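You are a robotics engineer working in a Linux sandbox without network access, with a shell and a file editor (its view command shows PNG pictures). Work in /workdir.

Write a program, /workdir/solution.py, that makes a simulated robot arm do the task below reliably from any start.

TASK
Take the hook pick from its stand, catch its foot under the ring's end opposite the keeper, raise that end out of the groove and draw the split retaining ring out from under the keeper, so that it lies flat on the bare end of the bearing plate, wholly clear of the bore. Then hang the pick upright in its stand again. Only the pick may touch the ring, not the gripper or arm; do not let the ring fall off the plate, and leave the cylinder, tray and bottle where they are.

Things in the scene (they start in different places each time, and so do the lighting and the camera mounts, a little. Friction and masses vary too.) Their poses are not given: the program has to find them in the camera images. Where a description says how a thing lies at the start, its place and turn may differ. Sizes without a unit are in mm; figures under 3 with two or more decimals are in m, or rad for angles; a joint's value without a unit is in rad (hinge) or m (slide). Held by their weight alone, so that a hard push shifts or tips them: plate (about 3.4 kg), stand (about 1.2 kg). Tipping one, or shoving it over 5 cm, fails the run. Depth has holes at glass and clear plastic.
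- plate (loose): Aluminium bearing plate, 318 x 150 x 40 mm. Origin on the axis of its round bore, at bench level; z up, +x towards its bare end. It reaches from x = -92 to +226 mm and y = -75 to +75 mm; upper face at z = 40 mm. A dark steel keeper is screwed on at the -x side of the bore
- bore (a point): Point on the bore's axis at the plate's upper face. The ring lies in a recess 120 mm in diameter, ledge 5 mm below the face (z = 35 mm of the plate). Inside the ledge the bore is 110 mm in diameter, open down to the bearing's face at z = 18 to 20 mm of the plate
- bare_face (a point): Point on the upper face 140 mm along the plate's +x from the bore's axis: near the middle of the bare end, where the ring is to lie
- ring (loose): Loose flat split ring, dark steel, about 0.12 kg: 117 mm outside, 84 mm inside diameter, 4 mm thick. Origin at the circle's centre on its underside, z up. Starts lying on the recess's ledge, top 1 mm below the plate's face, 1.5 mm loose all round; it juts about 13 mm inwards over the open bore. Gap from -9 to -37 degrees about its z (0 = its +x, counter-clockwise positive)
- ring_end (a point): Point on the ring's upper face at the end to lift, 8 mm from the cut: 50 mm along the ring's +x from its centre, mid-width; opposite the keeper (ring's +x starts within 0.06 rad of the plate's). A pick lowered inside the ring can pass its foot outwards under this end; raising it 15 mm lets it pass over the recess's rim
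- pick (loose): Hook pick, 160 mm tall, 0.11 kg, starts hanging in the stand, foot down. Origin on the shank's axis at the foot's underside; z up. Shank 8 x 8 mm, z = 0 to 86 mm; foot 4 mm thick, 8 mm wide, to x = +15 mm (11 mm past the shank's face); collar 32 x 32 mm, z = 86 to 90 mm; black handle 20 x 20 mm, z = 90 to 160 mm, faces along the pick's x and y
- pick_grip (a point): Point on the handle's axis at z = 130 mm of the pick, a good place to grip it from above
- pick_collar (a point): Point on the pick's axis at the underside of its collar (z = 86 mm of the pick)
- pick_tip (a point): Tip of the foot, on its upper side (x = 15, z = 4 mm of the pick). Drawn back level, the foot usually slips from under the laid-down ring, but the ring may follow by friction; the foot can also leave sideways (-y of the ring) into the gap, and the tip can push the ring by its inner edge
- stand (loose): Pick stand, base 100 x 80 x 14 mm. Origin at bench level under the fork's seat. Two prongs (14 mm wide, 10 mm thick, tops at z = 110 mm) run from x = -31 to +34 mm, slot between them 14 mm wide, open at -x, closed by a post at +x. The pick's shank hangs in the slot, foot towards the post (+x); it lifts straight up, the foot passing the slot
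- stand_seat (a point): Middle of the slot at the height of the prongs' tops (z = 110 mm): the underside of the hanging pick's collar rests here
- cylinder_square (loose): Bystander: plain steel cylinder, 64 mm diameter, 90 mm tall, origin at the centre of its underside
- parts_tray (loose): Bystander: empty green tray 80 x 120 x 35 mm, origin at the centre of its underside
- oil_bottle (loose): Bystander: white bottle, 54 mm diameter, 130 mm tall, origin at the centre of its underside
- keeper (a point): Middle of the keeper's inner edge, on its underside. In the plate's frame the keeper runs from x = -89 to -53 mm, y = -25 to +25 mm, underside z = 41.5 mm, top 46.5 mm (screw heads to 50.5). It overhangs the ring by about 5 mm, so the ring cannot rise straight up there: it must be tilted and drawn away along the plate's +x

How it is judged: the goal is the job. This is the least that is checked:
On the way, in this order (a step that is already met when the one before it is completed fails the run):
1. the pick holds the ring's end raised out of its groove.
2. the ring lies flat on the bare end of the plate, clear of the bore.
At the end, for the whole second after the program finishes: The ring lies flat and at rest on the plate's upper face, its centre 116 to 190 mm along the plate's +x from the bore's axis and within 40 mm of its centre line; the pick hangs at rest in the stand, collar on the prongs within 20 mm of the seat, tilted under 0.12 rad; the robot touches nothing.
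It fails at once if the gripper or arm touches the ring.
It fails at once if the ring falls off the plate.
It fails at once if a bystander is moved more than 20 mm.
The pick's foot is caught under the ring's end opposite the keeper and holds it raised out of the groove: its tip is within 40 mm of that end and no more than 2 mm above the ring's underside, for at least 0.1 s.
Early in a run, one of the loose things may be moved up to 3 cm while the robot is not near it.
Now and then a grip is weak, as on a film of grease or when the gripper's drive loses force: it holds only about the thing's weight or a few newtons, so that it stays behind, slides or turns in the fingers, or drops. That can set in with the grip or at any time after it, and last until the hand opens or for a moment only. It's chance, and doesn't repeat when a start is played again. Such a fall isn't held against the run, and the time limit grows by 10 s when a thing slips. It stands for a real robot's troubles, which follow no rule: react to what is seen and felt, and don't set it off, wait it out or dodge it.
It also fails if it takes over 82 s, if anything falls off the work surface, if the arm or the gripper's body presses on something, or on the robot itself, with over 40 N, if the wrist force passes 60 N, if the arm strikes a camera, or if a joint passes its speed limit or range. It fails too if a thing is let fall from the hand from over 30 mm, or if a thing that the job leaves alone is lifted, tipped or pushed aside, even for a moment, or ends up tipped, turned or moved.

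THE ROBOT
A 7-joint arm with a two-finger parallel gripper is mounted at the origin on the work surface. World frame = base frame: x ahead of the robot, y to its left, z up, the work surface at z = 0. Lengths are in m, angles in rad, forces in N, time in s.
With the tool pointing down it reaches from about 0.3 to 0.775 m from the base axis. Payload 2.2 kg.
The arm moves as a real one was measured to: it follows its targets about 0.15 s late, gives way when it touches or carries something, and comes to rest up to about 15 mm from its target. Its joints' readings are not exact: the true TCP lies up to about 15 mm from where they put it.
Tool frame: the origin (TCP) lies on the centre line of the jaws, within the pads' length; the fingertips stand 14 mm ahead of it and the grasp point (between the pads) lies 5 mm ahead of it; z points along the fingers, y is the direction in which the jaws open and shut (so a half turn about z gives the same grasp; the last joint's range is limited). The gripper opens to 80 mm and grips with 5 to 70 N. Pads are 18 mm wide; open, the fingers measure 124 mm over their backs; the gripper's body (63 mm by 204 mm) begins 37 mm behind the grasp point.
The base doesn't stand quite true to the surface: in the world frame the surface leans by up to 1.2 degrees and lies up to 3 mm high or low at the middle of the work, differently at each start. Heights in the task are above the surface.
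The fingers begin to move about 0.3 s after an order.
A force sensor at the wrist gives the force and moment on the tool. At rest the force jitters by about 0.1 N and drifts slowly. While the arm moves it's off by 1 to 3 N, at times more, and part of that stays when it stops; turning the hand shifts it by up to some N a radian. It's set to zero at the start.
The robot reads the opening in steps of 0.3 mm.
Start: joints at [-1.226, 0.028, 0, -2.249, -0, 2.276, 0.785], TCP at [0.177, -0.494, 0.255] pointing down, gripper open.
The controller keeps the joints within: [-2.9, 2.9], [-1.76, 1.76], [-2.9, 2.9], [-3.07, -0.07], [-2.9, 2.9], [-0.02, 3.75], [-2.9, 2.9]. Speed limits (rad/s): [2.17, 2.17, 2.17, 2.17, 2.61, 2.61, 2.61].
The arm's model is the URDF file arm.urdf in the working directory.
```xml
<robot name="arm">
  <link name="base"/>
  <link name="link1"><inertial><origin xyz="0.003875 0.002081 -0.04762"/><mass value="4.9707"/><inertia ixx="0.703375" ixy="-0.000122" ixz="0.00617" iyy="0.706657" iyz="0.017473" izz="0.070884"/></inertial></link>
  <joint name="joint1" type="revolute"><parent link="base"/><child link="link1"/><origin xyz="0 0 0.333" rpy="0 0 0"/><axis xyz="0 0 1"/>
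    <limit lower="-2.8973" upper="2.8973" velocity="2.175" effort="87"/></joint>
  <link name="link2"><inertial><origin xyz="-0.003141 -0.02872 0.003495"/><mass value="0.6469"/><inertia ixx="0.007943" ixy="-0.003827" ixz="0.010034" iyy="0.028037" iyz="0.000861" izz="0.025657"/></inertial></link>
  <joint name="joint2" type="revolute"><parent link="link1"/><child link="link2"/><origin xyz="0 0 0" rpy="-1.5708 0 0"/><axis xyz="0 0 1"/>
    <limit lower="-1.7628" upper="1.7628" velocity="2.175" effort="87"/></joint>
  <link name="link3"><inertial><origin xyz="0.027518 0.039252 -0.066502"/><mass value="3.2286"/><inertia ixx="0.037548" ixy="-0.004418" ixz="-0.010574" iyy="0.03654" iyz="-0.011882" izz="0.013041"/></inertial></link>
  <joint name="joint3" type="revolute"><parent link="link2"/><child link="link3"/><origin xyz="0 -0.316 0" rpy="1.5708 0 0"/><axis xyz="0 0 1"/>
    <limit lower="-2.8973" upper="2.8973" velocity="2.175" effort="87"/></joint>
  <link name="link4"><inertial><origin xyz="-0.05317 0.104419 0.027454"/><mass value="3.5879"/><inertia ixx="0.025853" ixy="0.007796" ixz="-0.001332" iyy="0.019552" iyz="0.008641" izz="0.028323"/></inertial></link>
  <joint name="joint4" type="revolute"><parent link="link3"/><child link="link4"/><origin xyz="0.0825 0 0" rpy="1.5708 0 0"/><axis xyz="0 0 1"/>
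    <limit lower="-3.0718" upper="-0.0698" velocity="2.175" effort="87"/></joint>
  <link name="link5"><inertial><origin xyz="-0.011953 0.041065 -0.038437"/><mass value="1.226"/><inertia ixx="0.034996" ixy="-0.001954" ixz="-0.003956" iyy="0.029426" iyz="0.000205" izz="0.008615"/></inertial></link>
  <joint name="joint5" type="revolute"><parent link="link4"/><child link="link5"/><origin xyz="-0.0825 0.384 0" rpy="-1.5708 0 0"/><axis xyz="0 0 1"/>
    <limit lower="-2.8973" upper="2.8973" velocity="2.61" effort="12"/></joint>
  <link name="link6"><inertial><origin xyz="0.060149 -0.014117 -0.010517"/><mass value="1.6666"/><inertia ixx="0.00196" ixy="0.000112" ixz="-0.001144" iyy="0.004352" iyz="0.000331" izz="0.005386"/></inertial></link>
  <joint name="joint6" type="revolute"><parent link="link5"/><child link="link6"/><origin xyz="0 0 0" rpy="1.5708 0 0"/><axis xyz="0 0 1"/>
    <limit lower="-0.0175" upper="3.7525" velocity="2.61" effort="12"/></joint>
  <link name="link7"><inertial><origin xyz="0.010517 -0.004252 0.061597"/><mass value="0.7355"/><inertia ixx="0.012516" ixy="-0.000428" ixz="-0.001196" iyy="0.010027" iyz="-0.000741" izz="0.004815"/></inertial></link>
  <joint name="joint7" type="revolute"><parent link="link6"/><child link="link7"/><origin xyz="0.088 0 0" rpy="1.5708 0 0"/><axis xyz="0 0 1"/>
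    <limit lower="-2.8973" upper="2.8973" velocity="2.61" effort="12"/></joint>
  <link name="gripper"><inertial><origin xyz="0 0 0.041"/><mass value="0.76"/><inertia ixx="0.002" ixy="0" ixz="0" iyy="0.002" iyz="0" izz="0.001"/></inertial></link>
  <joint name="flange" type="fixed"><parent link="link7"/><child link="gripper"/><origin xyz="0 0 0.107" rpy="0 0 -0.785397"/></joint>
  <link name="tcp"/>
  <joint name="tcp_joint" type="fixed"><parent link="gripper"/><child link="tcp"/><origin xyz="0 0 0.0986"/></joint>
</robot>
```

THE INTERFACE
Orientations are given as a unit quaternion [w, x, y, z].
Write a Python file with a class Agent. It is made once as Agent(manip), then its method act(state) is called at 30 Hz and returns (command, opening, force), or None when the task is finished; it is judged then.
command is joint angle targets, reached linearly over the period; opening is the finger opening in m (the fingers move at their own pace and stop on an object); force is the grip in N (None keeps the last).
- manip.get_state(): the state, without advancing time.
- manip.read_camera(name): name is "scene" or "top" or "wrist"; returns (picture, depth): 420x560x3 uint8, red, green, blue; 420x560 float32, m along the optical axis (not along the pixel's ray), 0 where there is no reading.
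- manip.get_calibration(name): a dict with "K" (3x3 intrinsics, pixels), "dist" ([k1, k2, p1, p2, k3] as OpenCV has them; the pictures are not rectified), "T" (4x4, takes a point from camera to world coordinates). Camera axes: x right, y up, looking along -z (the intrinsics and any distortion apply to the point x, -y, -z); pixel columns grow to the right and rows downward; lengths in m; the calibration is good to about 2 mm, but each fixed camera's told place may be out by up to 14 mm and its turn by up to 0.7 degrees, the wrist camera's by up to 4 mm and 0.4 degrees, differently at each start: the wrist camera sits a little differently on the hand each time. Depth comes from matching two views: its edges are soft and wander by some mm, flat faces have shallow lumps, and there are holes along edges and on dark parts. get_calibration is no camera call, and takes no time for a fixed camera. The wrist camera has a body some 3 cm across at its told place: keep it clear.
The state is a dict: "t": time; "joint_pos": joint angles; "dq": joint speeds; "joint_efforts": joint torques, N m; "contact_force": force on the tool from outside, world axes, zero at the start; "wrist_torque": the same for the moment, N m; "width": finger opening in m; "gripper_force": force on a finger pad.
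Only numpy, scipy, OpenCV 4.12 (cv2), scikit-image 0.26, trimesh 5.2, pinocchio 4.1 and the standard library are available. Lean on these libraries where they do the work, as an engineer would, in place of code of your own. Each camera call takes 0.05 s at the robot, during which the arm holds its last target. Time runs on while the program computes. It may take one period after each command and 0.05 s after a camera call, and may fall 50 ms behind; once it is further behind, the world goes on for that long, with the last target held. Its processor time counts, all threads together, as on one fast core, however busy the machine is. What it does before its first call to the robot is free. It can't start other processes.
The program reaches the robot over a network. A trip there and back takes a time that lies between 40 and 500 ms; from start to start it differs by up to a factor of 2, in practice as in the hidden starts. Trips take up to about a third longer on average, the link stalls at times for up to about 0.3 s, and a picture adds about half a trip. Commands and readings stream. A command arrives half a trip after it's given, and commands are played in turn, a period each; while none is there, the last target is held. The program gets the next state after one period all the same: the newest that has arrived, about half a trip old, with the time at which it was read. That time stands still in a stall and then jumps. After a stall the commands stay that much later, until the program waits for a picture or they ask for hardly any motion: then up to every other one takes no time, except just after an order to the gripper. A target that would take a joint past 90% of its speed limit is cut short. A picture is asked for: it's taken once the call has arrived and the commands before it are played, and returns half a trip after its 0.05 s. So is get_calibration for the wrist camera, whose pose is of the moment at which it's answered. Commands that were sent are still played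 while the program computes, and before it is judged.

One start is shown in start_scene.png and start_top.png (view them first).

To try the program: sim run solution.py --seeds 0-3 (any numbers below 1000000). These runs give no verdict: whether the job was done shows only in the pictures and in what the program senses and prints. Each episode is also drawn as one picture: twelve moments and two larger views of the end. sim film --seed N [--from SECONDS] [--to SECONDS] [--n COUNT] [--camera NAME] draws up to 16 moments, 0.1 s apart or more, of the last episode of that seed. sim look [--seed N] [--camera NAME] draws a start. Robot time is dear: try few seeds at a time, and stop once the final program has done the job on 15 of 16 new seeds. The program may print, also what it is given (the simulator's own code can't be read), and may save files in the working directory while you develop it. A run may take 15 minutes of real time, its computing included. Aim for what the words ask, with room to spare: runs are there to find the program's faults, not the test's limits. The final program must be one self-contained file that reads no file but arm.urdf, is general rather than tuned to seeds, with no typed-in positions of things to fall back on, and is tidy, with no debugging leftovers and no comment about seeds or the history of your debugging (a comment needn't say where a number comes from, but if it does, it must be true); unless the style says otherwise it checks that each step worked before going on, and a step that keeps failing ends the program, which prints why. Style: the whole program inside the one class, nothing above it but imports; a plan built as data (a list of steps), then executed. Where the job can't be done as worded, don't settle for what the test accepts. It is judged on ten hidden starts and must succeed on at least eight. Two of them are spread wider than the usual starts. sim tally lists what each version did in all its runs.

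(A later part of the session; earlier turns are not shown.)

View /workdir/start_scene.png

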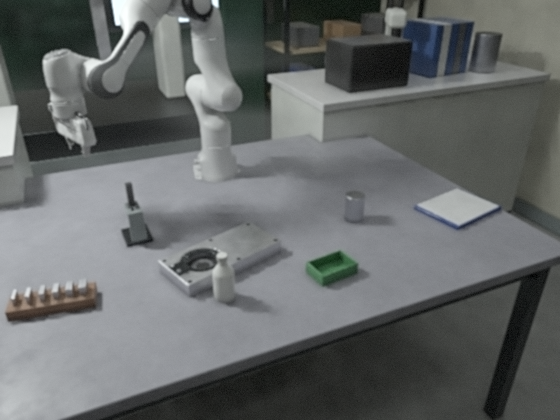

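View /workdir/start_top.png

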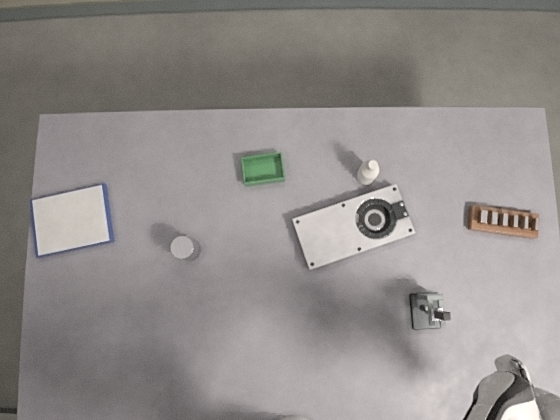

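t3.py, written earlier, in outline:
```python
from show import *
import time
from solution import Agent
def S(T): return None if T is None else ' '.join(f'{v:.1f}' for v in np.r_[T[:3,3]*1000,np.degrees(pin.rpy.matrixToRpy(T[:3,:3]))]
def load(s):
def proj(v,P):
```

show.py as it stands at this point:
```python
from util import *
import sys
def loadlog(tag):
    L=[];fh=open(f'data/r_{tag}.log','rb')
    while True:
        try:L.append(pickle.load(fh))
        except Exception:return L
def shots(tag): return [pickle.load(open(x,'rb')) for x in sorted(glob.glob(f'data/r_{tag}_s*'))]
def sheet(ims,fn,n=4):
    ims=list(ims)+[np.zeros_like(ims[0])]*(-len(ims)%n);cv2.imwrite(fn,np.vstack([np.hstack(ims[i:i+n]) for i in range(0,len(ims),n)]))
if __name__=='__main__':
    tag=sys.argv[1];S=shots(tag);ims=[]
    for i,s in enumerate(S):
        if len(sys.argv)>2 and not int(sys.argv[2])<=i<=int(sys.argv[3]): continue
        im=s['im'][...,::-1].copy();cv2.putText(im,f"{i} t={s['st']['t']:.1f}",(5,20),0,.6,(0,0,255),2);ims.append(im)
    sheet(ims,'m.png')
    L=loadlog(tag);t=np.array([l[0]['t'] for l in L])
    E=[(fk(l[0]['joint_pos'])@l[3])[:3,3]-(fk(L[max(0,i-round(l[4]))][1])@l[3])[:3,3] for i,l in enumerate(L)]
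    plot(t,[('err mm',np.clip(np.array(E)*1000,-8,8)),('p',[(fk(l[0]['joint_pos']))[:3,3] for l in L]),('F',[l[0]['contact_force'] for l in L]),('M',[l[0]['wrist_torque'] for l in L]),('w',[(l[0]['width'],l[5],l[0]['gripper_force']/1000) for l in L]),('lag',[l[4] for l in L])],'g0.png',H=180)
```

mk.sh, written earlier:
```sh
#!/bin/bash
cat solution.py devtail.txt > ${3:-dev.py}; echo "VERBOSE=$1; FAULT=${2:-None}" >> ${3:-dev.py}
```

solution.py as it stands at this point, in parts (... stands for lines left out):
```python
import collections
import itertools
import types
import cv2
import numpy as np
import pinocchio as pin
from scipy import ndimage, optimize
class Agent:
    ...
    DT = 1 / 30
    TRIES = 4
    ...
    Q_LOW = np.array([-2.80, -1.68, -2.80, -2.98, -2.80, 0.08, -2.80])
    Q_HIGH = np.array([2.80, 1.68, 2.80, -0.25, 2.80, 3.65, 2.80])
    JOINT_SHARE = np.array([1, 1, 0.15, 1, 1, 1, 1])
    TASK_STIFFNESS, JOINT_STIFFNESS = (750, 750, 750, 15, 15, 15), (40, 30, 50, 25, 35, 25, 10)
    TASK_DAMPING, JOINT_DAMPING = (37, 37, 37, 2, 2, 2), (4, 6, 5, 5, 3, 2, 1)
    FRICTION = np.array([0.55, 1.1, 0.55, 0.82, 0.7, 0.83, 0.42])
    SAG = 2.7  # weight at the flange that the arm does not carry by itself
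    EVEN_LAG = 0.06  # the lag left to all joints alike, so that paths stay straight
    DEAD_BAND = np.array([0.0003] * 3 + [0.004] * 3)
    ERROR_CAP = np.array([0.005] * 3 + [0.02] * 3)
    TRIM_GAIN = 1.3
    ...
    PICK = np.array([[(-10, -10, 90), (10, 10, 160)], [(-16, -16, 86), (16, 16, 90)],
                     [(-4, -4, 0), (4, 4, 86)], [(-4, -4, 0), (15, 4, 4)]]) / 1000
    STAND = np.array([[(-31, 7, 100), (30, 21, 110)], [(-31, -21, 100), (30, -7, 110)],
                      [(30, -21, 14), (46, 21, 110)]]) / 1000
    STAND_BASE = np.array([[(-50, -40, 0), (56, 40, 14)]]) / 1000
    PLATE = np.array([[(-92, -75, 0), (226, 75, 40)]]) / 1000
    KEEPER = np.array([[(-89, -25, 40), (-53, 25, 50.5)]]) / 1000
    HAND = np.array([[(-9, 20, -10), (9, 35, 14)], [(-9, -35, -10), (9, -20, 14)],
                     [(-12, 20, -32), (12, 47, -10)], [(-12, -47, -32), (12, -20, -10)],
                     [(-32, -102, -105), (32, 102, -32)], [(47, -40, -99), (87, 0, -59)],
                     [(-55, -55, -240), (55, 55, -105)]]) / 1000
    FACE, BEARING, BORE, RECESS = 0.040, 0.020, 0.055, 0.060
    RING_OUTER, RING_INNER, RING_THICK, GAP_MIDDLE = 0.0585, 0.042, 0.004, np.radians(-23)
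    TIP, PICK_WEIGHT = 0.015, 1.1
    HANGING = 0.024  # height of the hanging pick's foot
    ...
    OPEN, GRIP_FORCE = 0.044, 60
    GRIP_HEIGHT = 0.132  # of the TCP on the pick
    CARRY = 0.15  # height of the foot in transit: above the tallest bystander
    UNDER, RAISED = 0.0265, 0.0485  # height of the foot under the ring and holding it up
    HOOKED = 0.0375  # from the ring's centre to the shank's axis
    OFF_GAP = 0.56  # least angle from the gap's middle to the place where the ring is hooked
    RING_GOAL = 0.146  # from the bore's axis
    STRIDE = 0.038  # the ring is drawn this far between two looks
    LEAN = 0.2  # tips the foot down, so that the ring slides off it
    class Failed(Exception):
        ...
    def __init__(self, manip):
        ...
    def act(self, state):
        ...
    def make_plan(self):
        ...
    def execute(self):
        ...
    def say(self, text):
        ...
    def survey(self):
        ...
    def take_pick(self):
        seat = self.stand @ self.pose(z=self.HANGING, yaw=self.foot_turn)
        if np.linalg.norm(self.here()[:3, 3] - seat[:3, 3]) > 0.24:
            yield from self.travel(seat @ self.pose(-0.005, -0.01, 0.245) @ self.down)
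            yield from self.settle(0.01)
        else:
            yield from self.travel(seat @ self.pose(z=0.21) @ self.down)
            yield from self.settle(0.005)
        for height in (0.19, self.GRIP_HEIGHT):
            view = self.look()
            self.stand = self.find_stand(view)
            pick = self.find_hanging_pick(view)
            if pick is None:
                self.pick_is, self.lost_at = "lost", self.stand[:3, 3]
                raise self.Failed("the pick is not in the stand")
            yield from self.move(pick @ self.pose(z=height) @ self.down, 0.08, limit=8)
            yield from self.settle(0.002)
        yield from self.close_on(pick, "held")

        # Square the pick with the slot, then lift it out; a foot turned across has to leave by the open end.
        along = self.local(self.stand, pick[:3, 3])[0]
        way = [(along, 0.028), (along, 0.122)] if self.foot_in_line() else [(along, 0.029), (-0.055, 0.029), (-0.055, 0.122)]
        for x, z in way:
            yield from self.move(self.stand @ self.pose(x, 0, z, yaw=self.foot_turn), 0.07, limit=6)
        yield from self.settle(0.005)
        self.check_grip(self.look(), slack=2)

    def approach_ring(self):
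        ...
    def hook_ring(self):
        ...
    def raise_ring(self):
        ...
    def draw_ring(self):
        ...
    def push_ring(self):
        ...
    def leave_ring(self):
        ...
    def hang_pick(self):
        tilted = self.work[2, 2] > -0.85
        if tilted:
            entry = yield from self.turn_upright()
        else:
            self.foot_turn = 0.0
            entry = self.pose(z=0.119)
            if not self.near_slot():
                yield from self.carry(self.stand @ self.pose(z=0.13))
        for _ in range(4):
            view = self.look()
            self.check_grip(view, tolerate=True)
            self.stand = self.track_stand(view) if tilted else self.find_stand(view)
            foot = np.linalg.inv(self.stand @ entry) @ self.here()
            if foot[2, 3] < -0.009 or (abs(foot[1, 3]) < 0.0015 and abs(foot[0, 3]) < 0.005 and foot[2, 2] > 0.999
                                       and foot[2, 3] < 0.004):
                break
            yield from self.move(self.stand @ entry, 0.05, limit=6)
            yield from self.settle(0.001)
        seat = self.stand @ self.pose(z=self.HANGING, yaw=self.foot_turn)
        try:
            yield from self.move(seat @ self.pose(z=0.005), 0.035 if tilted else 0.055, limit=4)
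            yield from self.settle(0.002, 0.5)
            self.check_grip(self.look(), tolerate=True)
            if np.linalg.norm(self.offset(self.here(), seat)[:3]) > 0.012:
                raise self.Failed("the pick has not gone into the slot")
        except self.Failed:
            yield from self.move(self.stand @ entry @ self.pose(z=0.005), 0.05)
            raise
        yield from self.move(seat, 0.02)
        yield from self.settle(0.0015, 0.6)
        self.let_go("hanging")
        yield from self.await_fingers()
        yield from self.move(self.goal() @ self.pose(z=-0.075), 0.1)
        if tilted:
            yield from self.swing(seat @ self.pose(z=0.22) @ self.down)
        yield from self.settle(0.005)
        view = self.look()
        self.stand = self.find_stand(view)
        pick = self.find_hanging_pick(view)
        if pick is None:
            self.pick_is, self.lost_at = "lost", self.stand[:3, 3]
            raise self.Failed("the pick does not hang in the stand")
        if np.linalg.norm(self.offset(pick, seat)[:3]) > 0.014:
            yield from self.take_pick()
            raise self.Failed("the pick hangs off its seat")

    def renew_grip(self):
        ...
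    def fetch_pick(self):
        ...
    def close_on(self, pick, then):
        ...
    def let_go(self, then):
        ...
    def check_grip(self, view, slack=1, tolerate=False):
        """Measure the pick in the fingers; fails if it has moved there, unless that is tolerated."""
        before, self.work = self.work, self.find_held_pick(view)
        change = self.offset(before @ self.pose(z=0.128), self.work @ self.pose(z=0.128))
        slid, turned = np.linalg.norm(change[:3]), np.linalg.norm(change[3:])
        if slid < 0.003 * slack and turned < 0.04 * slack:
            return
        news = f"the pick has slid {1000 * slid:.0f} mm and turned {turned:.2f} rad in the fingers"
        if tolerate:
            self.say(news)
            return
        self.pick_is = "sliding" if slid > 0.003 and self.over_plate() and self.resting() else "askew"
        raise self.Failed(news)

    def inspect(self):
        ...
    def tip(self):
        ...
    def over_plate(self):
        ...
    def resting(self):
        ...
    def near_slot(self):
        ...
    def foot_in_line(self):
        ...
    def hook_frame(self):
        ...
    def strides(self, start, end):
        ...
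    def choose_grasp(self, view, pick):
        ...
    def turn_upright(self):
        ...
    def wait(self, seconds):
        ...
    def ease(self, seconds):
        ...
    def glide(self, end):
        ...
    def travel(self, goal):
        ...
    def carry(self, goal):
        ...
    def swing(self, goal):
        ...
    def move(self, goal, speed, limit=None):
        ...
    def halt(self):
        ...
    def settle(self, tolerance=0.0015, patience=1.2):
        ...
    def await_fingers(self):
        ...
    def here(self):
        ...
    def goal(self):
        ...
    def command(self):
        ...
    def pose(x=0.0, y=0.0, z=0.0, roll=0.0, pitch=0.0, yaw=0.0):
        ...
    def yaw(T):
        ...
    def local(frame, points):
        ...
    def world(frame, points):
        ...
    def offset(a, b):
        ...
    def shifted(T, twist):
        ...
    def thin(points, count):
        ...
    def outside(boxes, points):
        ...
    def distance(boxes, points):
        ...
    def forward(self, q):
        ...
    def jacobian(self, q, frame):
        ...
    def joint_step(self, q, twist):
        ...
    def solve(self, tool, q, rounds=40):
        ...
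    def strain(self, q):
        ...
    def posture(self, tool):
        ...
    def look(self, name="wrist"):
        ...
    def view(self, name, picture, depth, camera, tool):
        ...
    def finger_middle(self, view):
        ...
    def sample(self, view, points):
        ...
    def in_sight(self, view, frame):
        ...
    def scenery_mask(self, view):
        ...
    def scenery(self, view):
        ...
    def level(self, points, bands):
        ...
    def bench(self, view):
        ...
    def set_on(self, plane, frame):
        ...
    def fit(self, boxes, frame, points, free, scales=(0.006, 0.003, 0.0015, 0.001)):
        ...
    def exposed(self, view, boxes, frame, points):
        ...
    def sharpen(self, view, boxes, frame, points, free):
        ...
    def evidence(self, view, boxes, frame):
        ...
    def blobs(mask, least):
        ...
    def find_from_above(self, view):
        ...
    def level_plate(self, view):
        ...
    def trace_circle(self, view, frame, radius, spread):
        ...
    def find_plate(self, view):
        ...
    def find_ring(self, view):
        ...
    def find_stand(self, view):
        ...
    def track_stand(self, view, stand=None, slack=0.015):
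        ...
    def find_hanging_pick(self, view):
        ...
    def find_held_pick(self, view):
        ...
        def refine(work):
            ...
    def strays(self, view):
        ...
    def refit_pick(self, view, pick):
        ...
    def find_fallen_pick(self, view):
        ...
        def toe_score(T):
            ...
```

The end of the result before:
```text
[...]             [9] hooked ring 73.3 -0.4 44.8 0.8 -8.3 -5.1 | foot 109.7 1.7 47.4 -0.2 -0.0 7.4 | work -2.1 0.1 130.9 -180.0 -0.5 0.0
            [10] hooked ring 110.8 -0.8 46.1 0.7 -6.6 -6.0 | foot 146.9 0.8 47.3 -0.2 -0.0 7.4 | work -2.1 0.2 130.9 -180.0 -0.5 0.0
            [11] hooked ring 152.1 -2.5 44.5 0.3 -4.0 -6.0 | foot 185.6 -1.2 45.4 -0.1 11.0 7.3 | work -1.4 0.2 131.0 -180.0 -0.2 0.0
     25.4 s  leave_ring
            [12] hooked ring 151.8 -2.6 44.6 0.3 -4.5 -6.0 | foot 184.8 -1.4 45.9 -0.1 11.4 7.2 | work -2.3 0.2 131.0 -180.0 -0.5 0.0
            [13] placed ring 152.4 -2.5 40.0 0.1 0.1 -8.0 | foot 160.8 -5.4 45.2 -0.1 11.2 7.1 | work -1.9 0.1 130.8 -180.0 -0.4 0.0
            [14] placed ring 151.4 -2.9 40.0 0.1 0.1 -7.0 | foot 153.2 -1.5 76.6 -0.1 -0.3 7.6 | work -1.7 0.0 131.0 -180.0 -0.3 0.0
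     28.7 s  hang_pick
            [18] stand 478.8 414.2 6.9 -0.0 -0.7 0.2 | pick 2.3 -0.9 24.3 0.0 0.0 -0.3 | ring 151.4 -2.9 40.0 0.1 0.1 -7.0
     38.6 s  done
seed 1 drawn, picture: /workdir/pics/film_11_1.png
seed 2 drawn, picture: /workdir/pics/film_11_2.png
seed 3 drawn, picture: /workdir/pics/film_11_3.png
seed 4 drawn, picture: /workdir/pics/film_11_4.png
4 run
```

```bash
cd /workdir; cat > t4.py <<'E'
from t3 import *
ims=[]
for tag in('16819_6183','16819_6185','16819_6187'):
    for i,s in enumerate(shots(tag)):
        if s['step']!='hang_pick':continue
        v=load(s);im=s['im'][...,::-1].copy()
        if s['holding']: a.work=a.find_held_pick(v);P=v.tool@a.work
        a.stand=a.find_stand(v)
        if not s['holding']:P=a.find_hanging_pick(v)
        print(tag,i,S(a.stand),'|',S(np.linalg.inv(a.stand)@P),s['st']['contact_force'].round(1))
        draw(im,v,a.STAND,a.stand,(0,0,255));draw(im,v,a.PICK,P,(0,255,0));ims.append(cv2.resize(im[60:360,200:450],None,fx=2,fy=2,interpolation=cv2.INTER_CUBIC))
sheet(ims[:8],'m1.png')
E
python3 t4.py; python3 show.py 16819_6187
```

View /workdir/m1.png

View /workdir/g0.png

View /workdir/pics/film_11_4.png

```text
16819_6183 15 549.9 -269.0 4.3 -0.9 -1.6 1.4 | 0.1 -0.2 130.1 -0.2 0.1 0.9 [-0.1  0.1 -1.2]
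16819_6183 16 550.1 -268.9 5.1 -0.9 -1.7 1.7 | 0.7 -0.6 118.5 -0.3 -0.1 0.0 [-0.1  0.1 -1. ]
16819_6183 17 549.8 -266.9 3.8 -0.8 -1.7 2.3 | 0.5 -2.9 30.6 -0.4 -0.1 -0.6 [-0.2  0.  -1.2]
16819_6183 18 549.5 -268.5 4.1 -0.8 -1.6 2.1 | 0.2 -2.6 24.2 -0.0 -0.0 0.4 [-0.2 -0.  -0.2]
16819_6185 15 486.1 -328.4 11.8 -1.4 0.6 2.2 | 0.7 -0.9 128.2 -0.1 0.1 1.1 [ 0.1  1.1 -1.1]
16819_6185 16 486.5 -328.4 11.7 -1.4 0.6 2.7 | 0.3 -0.0 119.1 -0.2 -0.2 -0.2 [ 0.1  0.9 -0.9]
16819_6185 17 487.3 -326.2 10.4 -1.3 0.6 3.4 | -0.3 -3.0 30.3 -0.3 -0.0 -0.7 [ 0.3  0.8 -0.9]
16819_6185 18 486.0 -328.0 11.1 -1.3 0.6 2.9 | -0.8 -2.0 23.7 0.0 0.0 -0.7 [0.3 0.7 0. ]
16819_6187 15 479.4 413.7 6.8 -0.0 -0.7 -0.9 | -0.3 0.4 128.4 -0.2 0.2 1.5 [ 0.4 -0.3 -0.9]
16819_6187 16 479.0 413.7 6.8 -0.0 -0.7 -1.0 | -0.3 -0.7 118.5 -0.3 -0.0 0.4 [ 0.5 -0.3 -0.9]
16819_6187 17 477.1 415.9 6.8 0.1 -0.7 -0.8 | 2.0 -1.6 26.2 -0.2 -0.1 0.1 [ 0.6 -0.2 -1.2]
16819_6187 18 478.8 414.2 6.9 -0.0 -0.7 0.2 | 2.3 -0.9 24.3 0.0 0.0 -0.3 [ 0.8 -0.3 -0.3]
```

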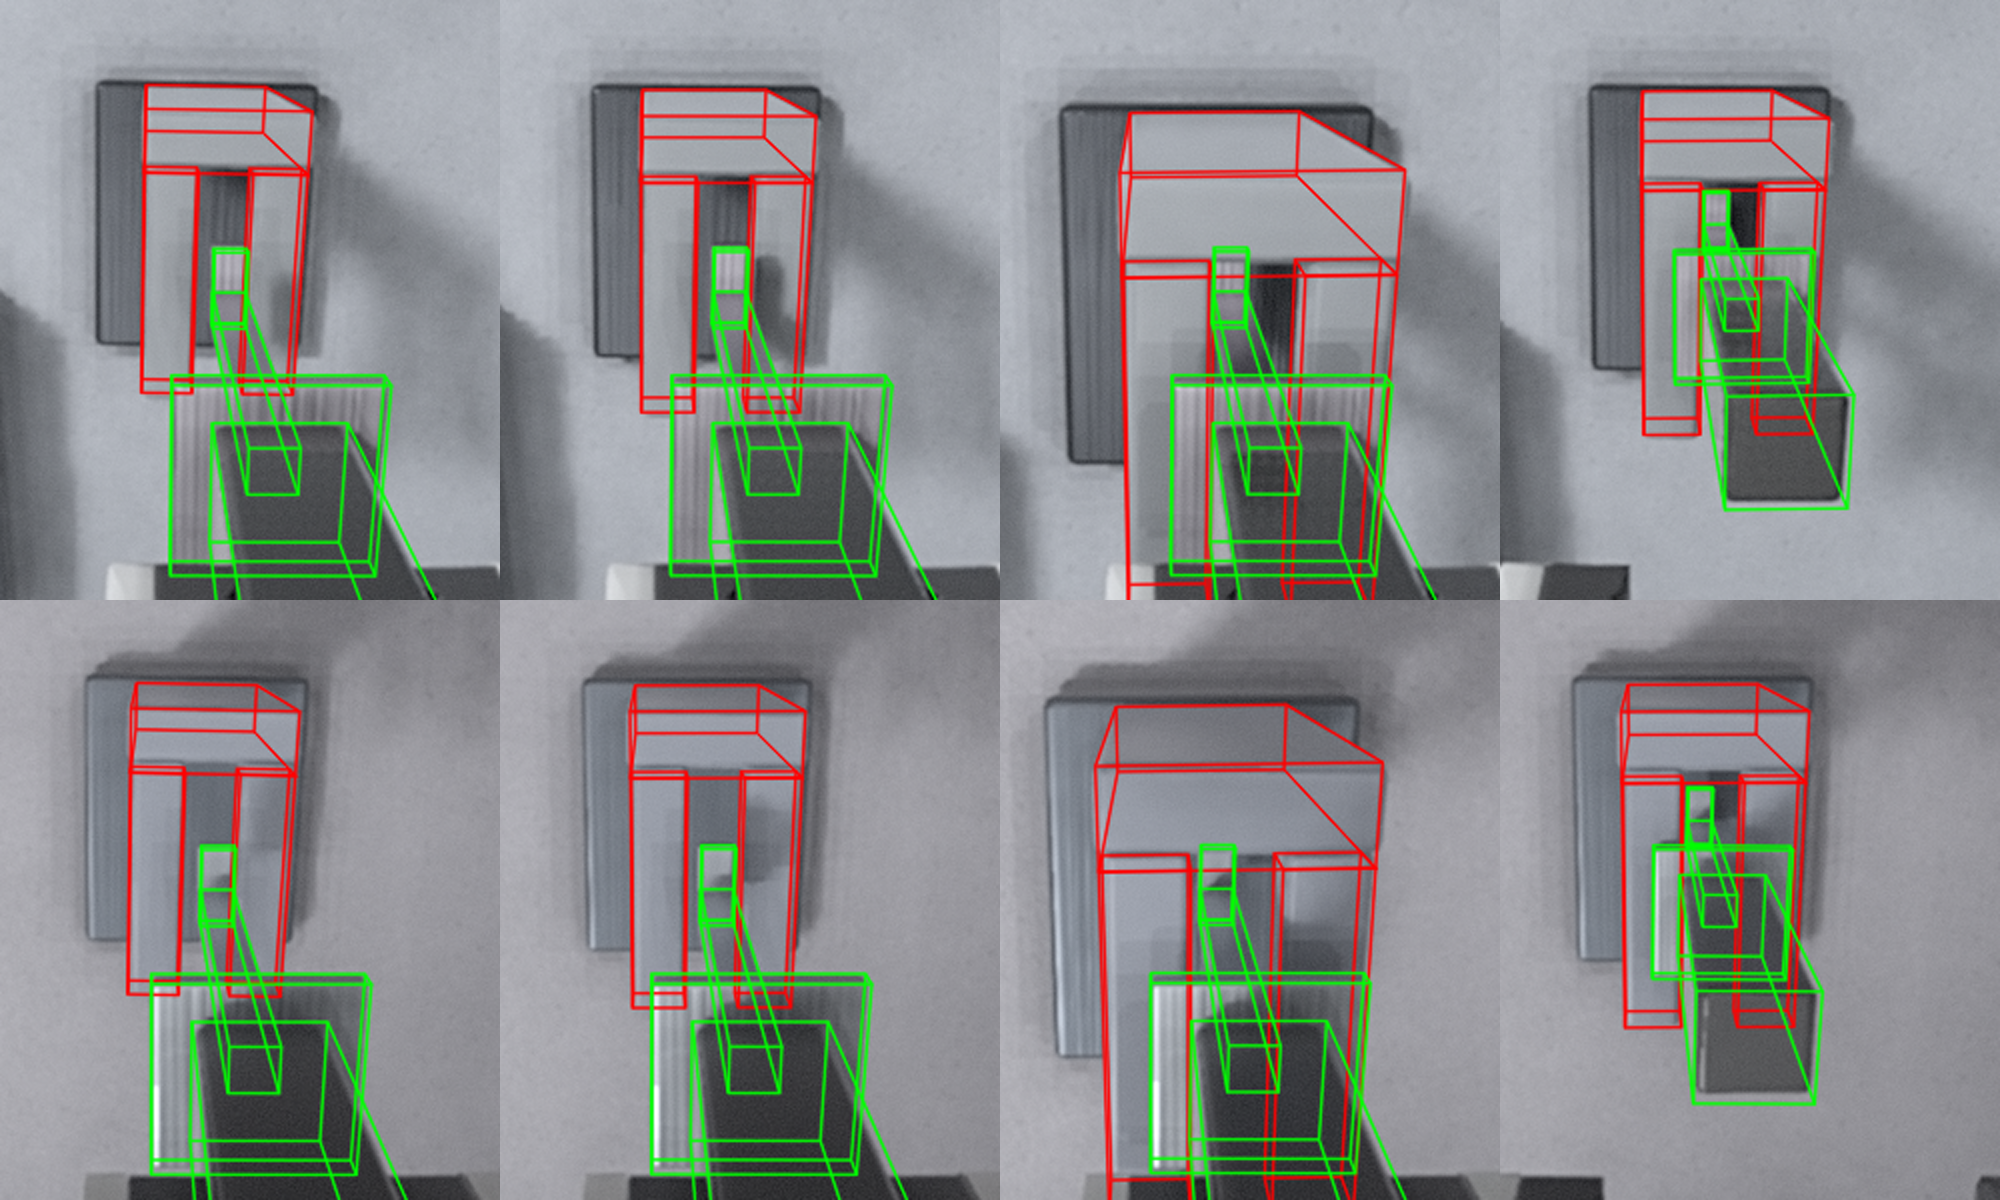

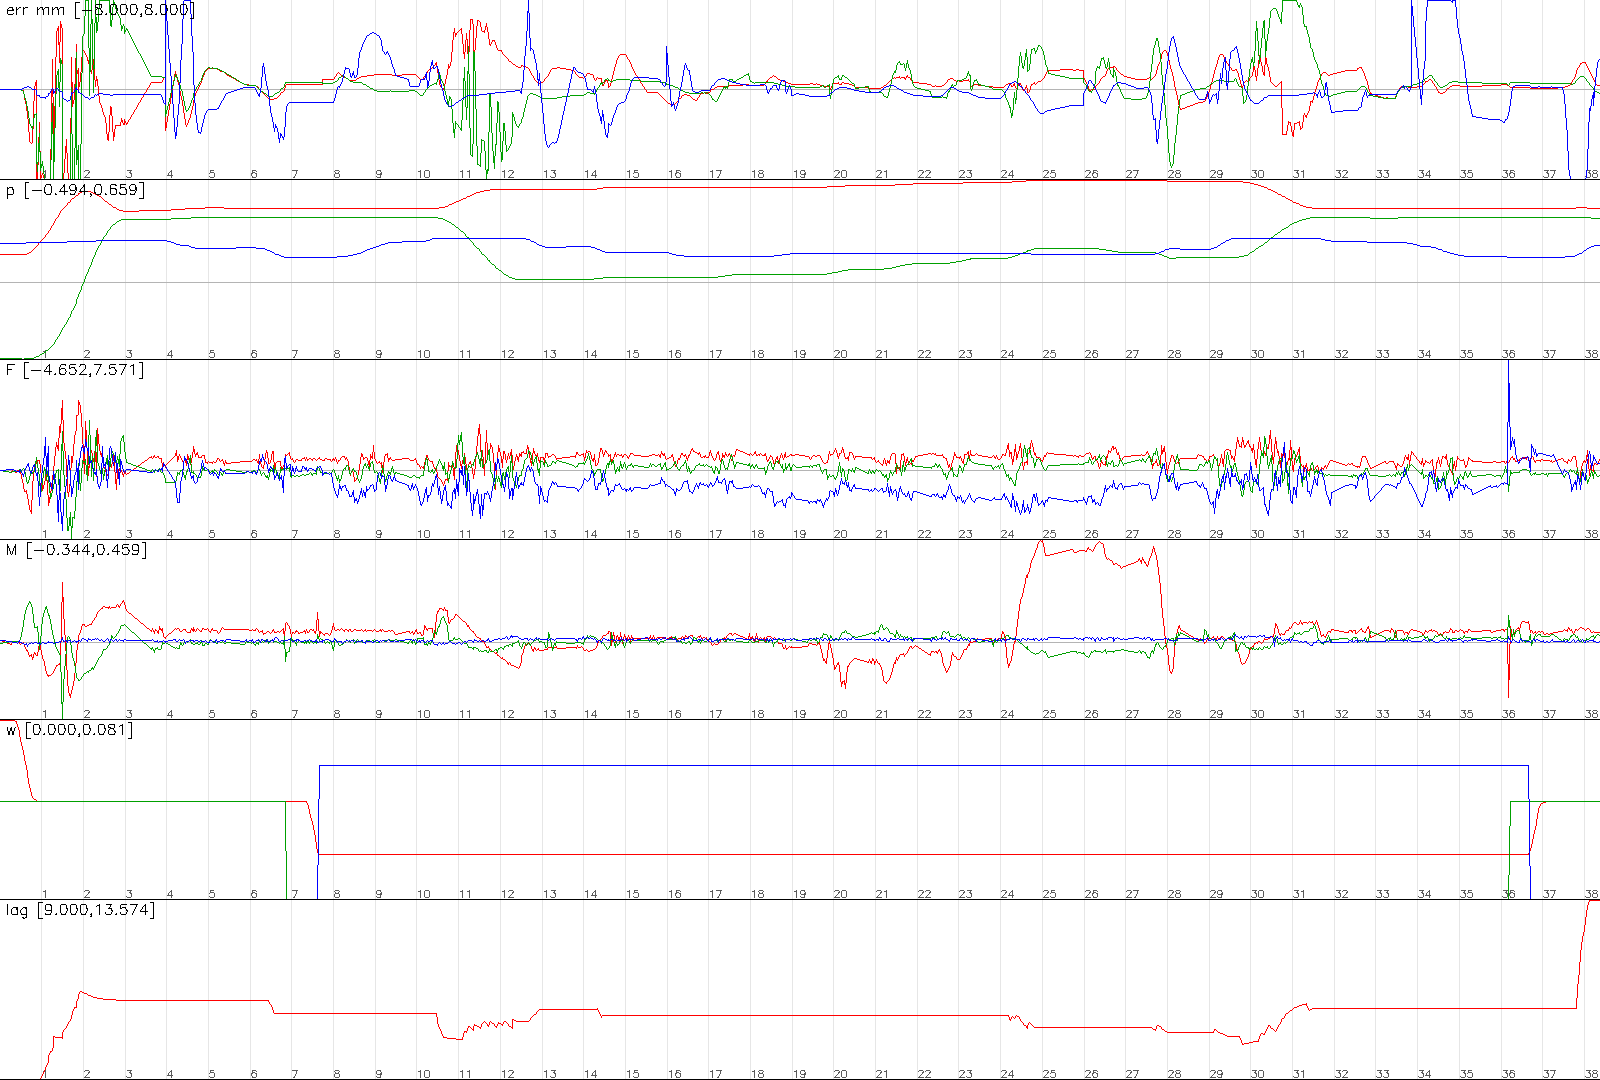

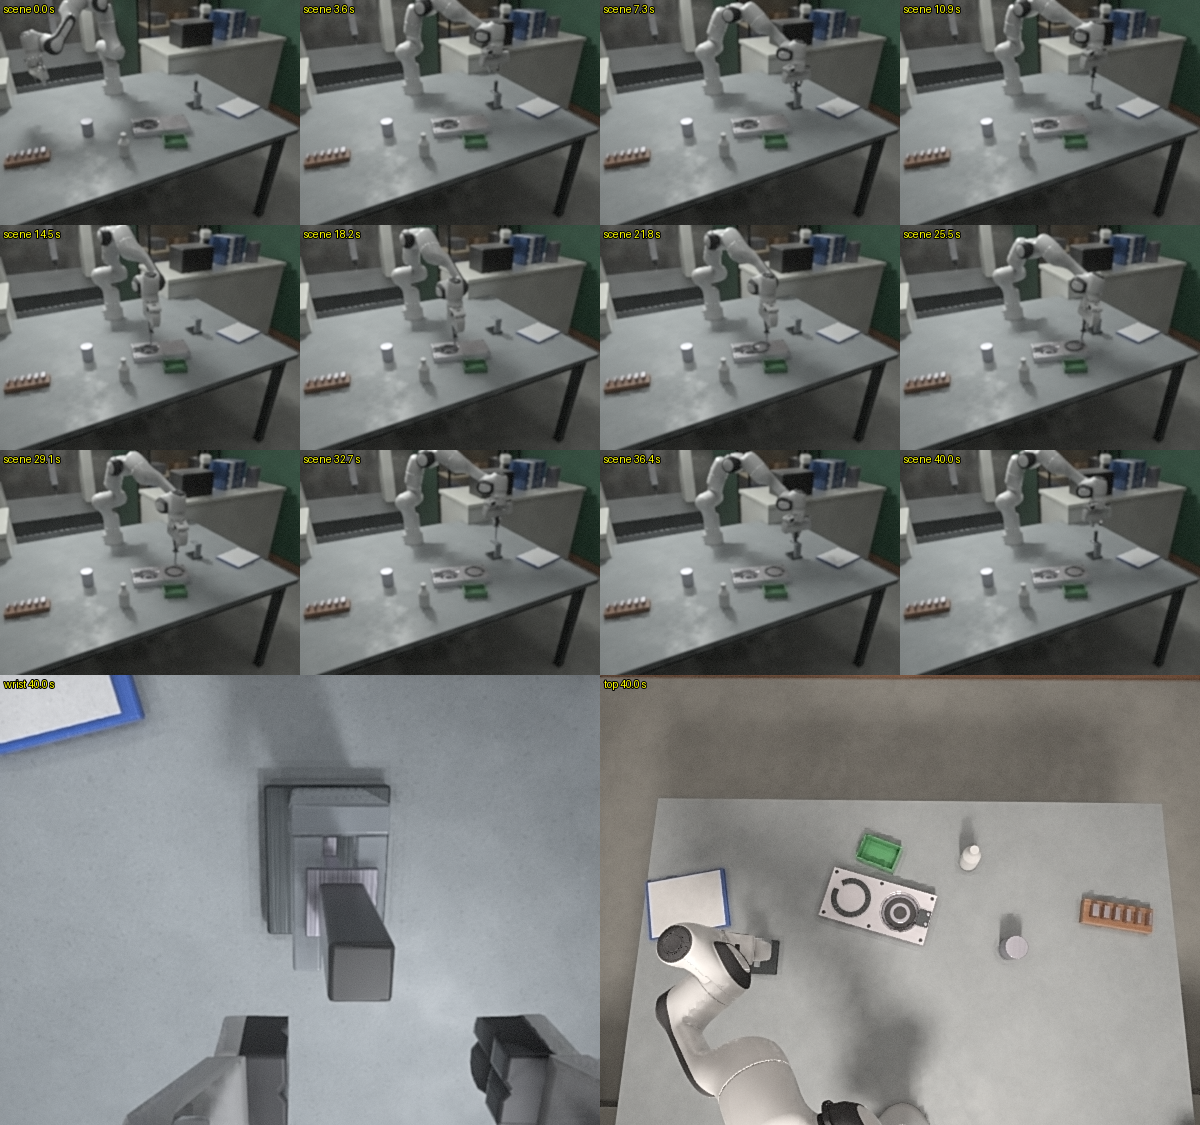

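```bash
cd /workdir; python3 - <<'E'
s=open('solution.py').read()
a=s.index('        seat = self.stand @ self.pose(z=self.HANGING, yaw=self.foot_turn)\n        try:');b=s.index('        yield from self.settle(0.0015, 0.6)')
s=s[:a]+'''        seat = self.pose(z=self.HANGING, yaw=self.foot_turn)
        way = [self.pose(x, z=0.006) @ seat for x in (-0.022, 0)] if tilted else [self.pose(z=z) @ seat for z in (0.05, 0.006)]
        try:
            for stop in way:
                yield from self.move(self.stand @ stop, 0.03 if tilted else 0.055, limit=4)
                yield from self.settle(0.002, 0.6)
                view = self.look()
                self.check_grip(view, tolerate=True)
                self.stand = self.track_stand(view, slack=0.008)
            if np.linalg.norm(self.offset(self.here(), self.stand @ seat)[:3]) > 0.018:
                raise self.Failed("the pick has not gone into the slot")
        except self.Failed:
            if self.holding:
                yield from self.move(self.stand @ entry @ self.pose(z=0.005), 0.05)
            raise
        seat = self.stand @ seat
        yield from self.move(seat, 0.015)
'''+s[b:]
s=s.replace('''        if slid < 0.003 * slack and turned < 0.04 * slack:
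            return
''','''        if slid < 0.003 * slack and turned < 0.04 * slack:
            self.work = self.shifted(before, 0.4 * self.offset(before, self.work))
            return
''')
open('solution.py','w').write(s)
E
./mk.sh 1 "('approach_ring',1.6,0.024,0.5)" d1.py; ./mk.sh 1 "('hook_ring',0.1,'soft',99)" d2.py; ./mk.sh 1 "('raise_ring',0.0,0.0205,99)" d3.py
sim run d1.py --seeds 5; sim run d2.py --seeds 6; sim run d3.py --seeds 7
```

```text
seed 5: ran (80.4 s, 1.14 s of it while the program computed)
  peaks (forces smoothed over 0.04 s; joint_speed as a share of its limit): {'wrist_N': 2.79, 'joint_speed': 0.61}
  printed:
    tag 16993_12300
      0.0 s  survey
      0.4 s  take_pick
            [1] stand 399.7 280.7 9.8 1.3 -1.1 -12.6 | pick -2.4 -0.2 23.5 0.0 0.0 -3.8 | ring 0.0 0.0 0.0 0.0 -0.0 0.0
            [2] stand 397.9 281.3 9.0 1.3 -1.0 -12.7 | pick -2.7 -0.4 23.7 0.0 0.0 -3.3 | ring 0.0 0.0 0.0 0.0 -0.0 0.0
     10.3 s  approach_ring
       FAULT ('approach_ring', 1.6, 0.024, 0.5) 11.925
     13.1 s  approach_ring failed: the pick has left the fingers
     13.4 s  fetch_pick
     23.6 s  leave_ring
     23.6 s  hang_pick
     35.7 s  the pick has slid 5 mm and turned 0.00 rad in the fingers
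            [13] stand 392.6 285.3 9.9 1.4 -1.0 -13.4 | pick -19.2 -0.6 23.7 0.0 0.0 -179.0 | ring 0.0 0.0 0.0 0.0 -0.0 0.0
     41.7 s  take_pick
            [14] stand 393.3 285.3 9.6 1.4 -1.1 -13.2 | pick -19.6 -0.6 23.6 0.0 0.0 -179.5 | ring 0.0 0.0 0.0 0.0 -0.0 0.0
            [15] stand 391.9 286.2 9.7 1.4 -1.0 -13.5 | pick -19.6 -0.8 23.3 0.0 0.0 -179.8 | ring 0.0 0.0 0.0 0.0 -0.0 0.0
     48.6 s  approach_ring
            [17] seated ring -0.0 -0.0 35.0 -0.0 0.0 -2.0 | foot 5.6 7.5 93.0 1.0 0.0 9.1 | work 0.4 0.8 132.8 180.0 -0.2 0.0
            [18] seated ring -0.0 -0.0 35.0 -0.1 0.1 -2.0 | foot 14.7 0.2 59.7 -0.4 0.2 7.1 | work 0.6 1.0 132.7 180.0 -0.2 0.0
     54.3 s  hook_ring
            [19] hooked ring -0.0 -0.0 35.0 -0.1 0.1 -2.0 | foot 39.7 5.1 26.8 -0.0 0.1 7.3 | work 0.8 1.1 132.6 180.0 -0.1 0.0
     58.6 s  raise_ring
            [20] seated ring -0.0 -0.0 34.9 -0.0 0.1 -2.0 | foot 37.7 4.3 49.2 -0.3 0.1 7.1 | work 0.6 1.2 132.7 180.0 -0.2 0.0
     59.9 s  raise_ring failed: the ring's end has not come up
     60.0 s  approach_ring
            [21] seated ring -0.0 -0.0 34.9 -0.0 0.0 -2.0 | foot 36.9 4.7 49.2 -0.3 0.1 6.9 | work 0.6 1.2 132.7 180.0 -0.2 0.0
            [22] seated ring 0.0 0.0 35.0 0.0 -0.1 -1.0 | foot 15.9 2.8 53.1 -0.0 0.0 7.3 | work 0.6 1.3 132.7 180.0 -0.2 0.0
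     61.6 s  hook_ring
            [23] hooked ring -0.0 -0.0 35.0 -0.1 0.1 -1.0 | foot 38.0 5.4 26.4 0.1 0.0 8.4 | work 0.9 1.2 132.7 180.0 -0.1 0.0
     64.3 s  raise_ring
            [24] seated ring 0.0 0.0 34.9 0.0 -0.0 -1.0 | foot 37.2 5.3 49.2 -0.2 0.1 8.3 | work 0.6 1.3 132.6 180.0 -0.2 0.0
     66.2 s  raise_ring failed: the ring's end has not come up
     66.2 s  approach_ring
            [25] seated ring 0.0 0.0 34.9 0.0 -0.1 -1.0 | foot 36.6 5.8 48.6 -0.1 0.1 8.6 | work 0.5 1.3 132.7 180.0 -0.3 0.0
            [26] seated ring 0.0 -0.0 35.0 -0.1 -0.1 -3.0 | foot 14.2 1.1 54.4 -0.3 -0.0 8.0 | work 0.6 1.3 132.7 180.0 -0.2 0.0
     67.4 s  hook_ring
            [27] hooked ring -0.0 -0.0 35.0 -0.1 0.1 -1.0 | foot 38.7 4.4 26.8 0.1 -0.0 6.2 | work 0.9 1.3 132.7 180.0 -0.1 0.0
     71.3 s  raise_ring
            [28] seated ring -0.0 0.0 35.0 0.0 0.1 -2.0 | foot 37.7 4.7 49.3 -0.2 0.0 8.0 | work 0.6 1.3 132.7 180.0 -0.2 0.0
     72.7 s  raise_ring failed: the ring's end has not come up
     72.7 s  approach_ring
            [29] seated ring -0.0 -0.0 35.0 -0.0 0.0 -1.0 | foot 36.6 5.0 49.3 -0.2 0.1 8.0 | work 0.4 1.3 132.7 180.0 -0.3 0.0
            [30] seated ring 0.0 -0.0 35.0 -0.1 -0.1 -1.0 | foot 14.3 1.4 54.7 -0.3 -0.1 8.0 | work 0.7 1.3 132.7 180.0 -0.2 0.0
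     73.9 s  hook_ring
            [31] hooked ring -0.0 -0.0 35.0 -0.1 0.1 -1.0 | foot 38.6 5.8 27.0 0.0 -0.0 8.2 | work 0.9 1.3 132.6 180.0 -0.1 0.0
     77.7 s  raise_ring
            [32] seated ring -0.0 -0.0 35.0 -0.1 0.2 -1.0 | foot 37.5 4.7 49.2 -0.3 0.1 8.1 | work 0.5 1.3 132.7 180.0 -0.3 0.0
     79.1 s  raise_ring failed: the ring's end has not come up
     79.1 s  giving up: this step keeps failing
seed 5 drawn, picture: /workdir/pics/film_12_5.png
1 run
seed 6: ran (73.58 s, 1.04 s of it while the program computed)
  peaks (forces smoothed over 0.04 s; joint_speed as a share of its limit): {'wrist_N': 2.86, 'joint_speed': 0.41}
  printed:
    tag 17219_14496
      0.0 s  survey
      0.2 s  take_pick
            [1] stand 346.2 -376.2 13.2 -0.8 1.1 18.8 | pick -4.4 -0.9 24.0 0.0 0.0 -0.5 | ring 0.0 0.0 0.0 0.0 -0.0 0.0
            [2] stand 348.0 -375.7 13.0 -0.7 1.1 19.6 | pick -4.8 -0.7 24.1 0.0 0.0 -1.0 | ring 0.0 0.0 0.0 0.0 -0.0 0.0
      9.1 s  approach_ring
            [4] seated ring 0.0 0.0 35.0 0.0 -0.0 -1.0 | foot 2.3 7.1 83.7 0.0 -1.1 9.7 | work 0.9 0.7 133.2 -180.0 -0.2 -0.0
            [5] seated ring 0.0 0.0 34.9 0.1 -0.1 -1.0 | foot 15.9 0.7 55.2 -0.4 0.1 8.2 | work 1.2 0.8 133.2 -180.0 -0.1 -0.0
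     13.5 s  hook_ring
       FAULT ('hook_ring', 0.1, 'soft', 99) 13.6667
            [6] hooked ring 0.0 0.0 34.9 0.1 -0.1 -1.0 | foot 39.1 5.5 28.6 0.0 -0.1 8.3 | work 1.5 1.0 133.1 -180.0 -0.1 -0.0
     16.2 s  raise_ring
            [7] hooked ring 2.3 0.1 44.7 1.3 -9.7 -1.2 | foot 38.3 5.0 48.2 -0.2 -0.0 8.2 | work 1.5 1.0 133.1 -180.0 -0.1 -0.0
     17.6 s  draw_ring
     19.0 s  draw_ring failed: the pick has slid 1 mm and turned 0.10 rad in the fingers
     19.0 s  leave_ring
            [9] hooked ring 23.6 -1.1 40.1 0.7 -15.0 -2.1 | foot 59.0 0.8 47.8 -0.1 6.0 8.4 | work -12.2 1.4 132.8 -180.0 -6.0 -0.0
     21.1 s  the pick has slid 0 mm and turned 0.04 rad in the fingers
            [10] loose ring 21.0 -0.8 39.3 0.6 -13.7 -2.1 | foot 28.5 -3.6 45.5 -0.1 13.8 8.3 | work -17.6 1.3 132.2 -180.0 -8.4 -0.0
            [11] loose ring 17.6 0.4 39.3 0.5 -13.7 -2.1 | foot 19.7 -1.9 76.0 -0.2 -0.2 8.7 | work -17.7 1.3 132.2 -180.0 -8.4 -0.0
     22.3 s  hang_pick
            [16] stand 347.7 -375.8 13.0 -0.8 1.2 18.9 | pick 1.9 -0.1 24.0 0.0 -0.0 0.2 | ring 17.6 0.4 39.3 0.5 -13.7 -2.1
     33.3 s  take_pick
            [17] stand 348.3 -376.6 13.3 -0.8 1.1 20.0 | pick 2.1 0.5 24.1 0.0 0.0 -0.9 | ring 17.6 0.4 39.3 0.5 -13.7 -2.1
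            [18] stand 348.6 -376.0 13.4 -0.8 1.1 20.3 | pick 2.5 0.4 24.0 0.0 0.0 -1.3 | ring 17.6 0.4 39.3 0.5 -13.7 -2.1
     40.8 s  approach_ring
            [20] loose ring 17.7 -0.2 39.4 0.5 -13.7 -2.1 | foot 18.0 -0.9 94.8 0.2 -0.0 6.6 | work 0.0 0.9 133.7 -180.0 -0.1 0.0
            [21] loose ring 19.6 -0.2 39.4 0.7 -13.8 -3.1 | foot 33.5 1.0 51.6 0.0 -0.0 7.4 | work 0.3 1.1 133.6 -180.0 -0.1 0.0
     44.8 s  push_ring
            [22] loose ring 20.2 -1.0 39.3 0.4 -13.6 -1.1 | foot 39.1 2.6 42.0 0.1 5.7 6.2 | work 0.5 1.2 133.5 -180.0 -0.0 0.0
            [23] hooked ring 37.2 -2.9 41.1 -0.1 -6.3 -1.0 | foot 72.2 0.5 42.5 -0.2 5.7 6.2 | work 0.7 1.2 133.6 -180.0 0.0 0.0
     48.6 s  leave_ring
            [24] hooked ring 37.1 -3.0 41.1 -0.0 -6.4 -1.0 | foot 72.5 0.5 42.5 -0.1 5.6 6.2 | work 1.0 1.3 133.5 -180.0 0.2 0.0
            [25] loose ring 41.3 -2.2 39.9 -0.0 -0.2 -1.0 | foot 48.0 -2.2 44.7 -0.1 11.5 6.1 | work 1.0 1.3 133.6 -180.0 0.1 0.0
            [26] loose ring 38.3 -0.9 39.9 -0.0 -0.1 -1.0 | foot 39.1 -2.6 78.7 -0.3 -0.2 6.5 | work 0.8 1.3 133.7 -180.0 0.0 0.0
     51.7 s  leave_ring failed: the ring does not lie in its place
     51.8 s  approach_ring
            [27] loose ring 37.1 -1.8 39.9 0.0 -0.1 -2.0 | foot 40.7 -1.3 76.2 -0.2 -0.2 6.6 | work 0.9 1.3 133.7 -180.0 0.0 0.0
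            [28] loose ring 38.2 -1.7 39.9 -0.0 -0.2 -1.0 | foot 54.0 -1.1 54.8 -0.2 -0.0 7.3 | work 0.9 1.3 133.6 -180.0 0.0 0.0
     53.6 s  push_ring
            [29] loose ring 40.4 -2.2 39.9 -0.0 -0.1 -1.0 | foot 57.8 0.7 41.7 -0.0 5.7 8.0 | work 0.9 1.3 133.6 -180.0 0.1 0.0
            [30] loose ring 69.8 -2.5 40.0 -0.1 -0.1 -1.0 | foot 95.8 -0.3 42.7 -0.2 5.8 8.4 | work 0.8 1.3 133.6 -180.0 0.1 0.0
            [31] loose ring 108.7 -3.4 39.9 0.0 -0.1 -1.0 | foot 134.6 -1.2 42.5 -0.2 5.8 8.4 | work 0.8 1.4 133.6 -180.0 0.0 0.0
            [32] placed ring 148.4 -4.1 40.0 -0.1 -0.0 -1.0 | foot 174.3 -2.0 42.6 -0.2 5.9 8.3 | work 0.6 1.4 133.5 -180.0 -0.0 0.0
     60.4 s  leave_ring
            [33] placed ring 148.4 -4.2 39.9 0.0 -0.0 -0.0 | foot 174.2 -2.0 42.6 -0.2 5.9 8.3 | work 0.5 1.4 133.5 -180.0 -0.1 0.0
            [34] placed ring 147.0 -4.1 40.0 0.1 0.0 -1.0 | foot 163.5 -3.7 78.7 -0.3 -0.0 8.1 | work 0.4 1.4 133.5 -180.0 -0.1 0.0
     61.8 s  hang_pick
            [39] stand 347.9 -376.1 13.3 -0.8 1.1 19.6 | pick -0.4 -0.8 24.2 0.0 0.0 -0.5 | ring 147.0 -4.1 40.0 0.1 0.0 -1.0
     72.2 s  done
seed 6 drawn, picture: /workdir/pics/film_13_6.png
1 run
seed 7: ran (26.76 s, 0.57 s of it while the program computed)
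  peaks (forces smoothed over 0.04 s; joint_speed as a share of its limit): {'wrist_N': 6.45, 'joint_speed': 0.61}
  printed:
    tag 17471_17028
      0.0 s  survey
      0.2 s  take_pick
            [1] stand 573.3 231.0 12.8 0.7 -1.6 -9.5 | pick 0.8 0.3 23.9 -0.0 -0.0 2.3 | ring 0.0 0.0 0.0 0.0 -0.0 0.0
            [2] stand 572.9 232.2 12.8 0.8 -1.6 -10.0 | pick 0.5 0.1 23.7 0.0 -0.0 3.1 | ring 0.0 0.0 0.0 0.0 -0.0 0.0
      9.0 s  approach_ring
            [4] seated ring -0.0 -0.0 35.0 -0.0 0.1 3.0 | foot 8.4 3.7 97.6 1.3 -0.4 7.5 | work -2.0 0.5 133.6 -180.0 -0.2 0.0
            [5] seated ring -0.0 -0.0 35.0 -0.0 0.1 3.0 | foot 14.0 4.3 52.2 0.3 -0.1 12.0 | work -1.8 0.5 133.6 -180.0 -0.0 0.0
     14.9 s  hook_ring
            [6] hooked ring 0.0 0.0 34.9 0.0 -0.0 3.0 | foot 36.2 7.2 27.1 0.0 0.0 12.3 | work -1.9 0.6 133.5 -180.0 -0.1 0.0
     17.1 s  raise_ring
       FAULT ('raise_ring', 0.0, 0.0205, 99) 17.1167
     18.8 s  raise_ring failed: the pick is not recognised in the fingers
     18.9 s  draw_ring
     20.2 s  draw_ring failed: the pick is not recognised in the fingers
     20.3 s  draw_ring
     21.7 s  draw_ring failed: the pick is not recognised in the fingers
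     21.8 s  draw_ring
     23.4 s  draw_ring failed: the pick is not recognised in the fingers
     23.5 s  draw_ring
     25.4 s  draw_ring failed: the pick is not recognised in the fingers
     25.4 s  giving up: this step keeps failing
seed 7 drawn, picture: /workdir/pics/film_14_7.png
1 run
```

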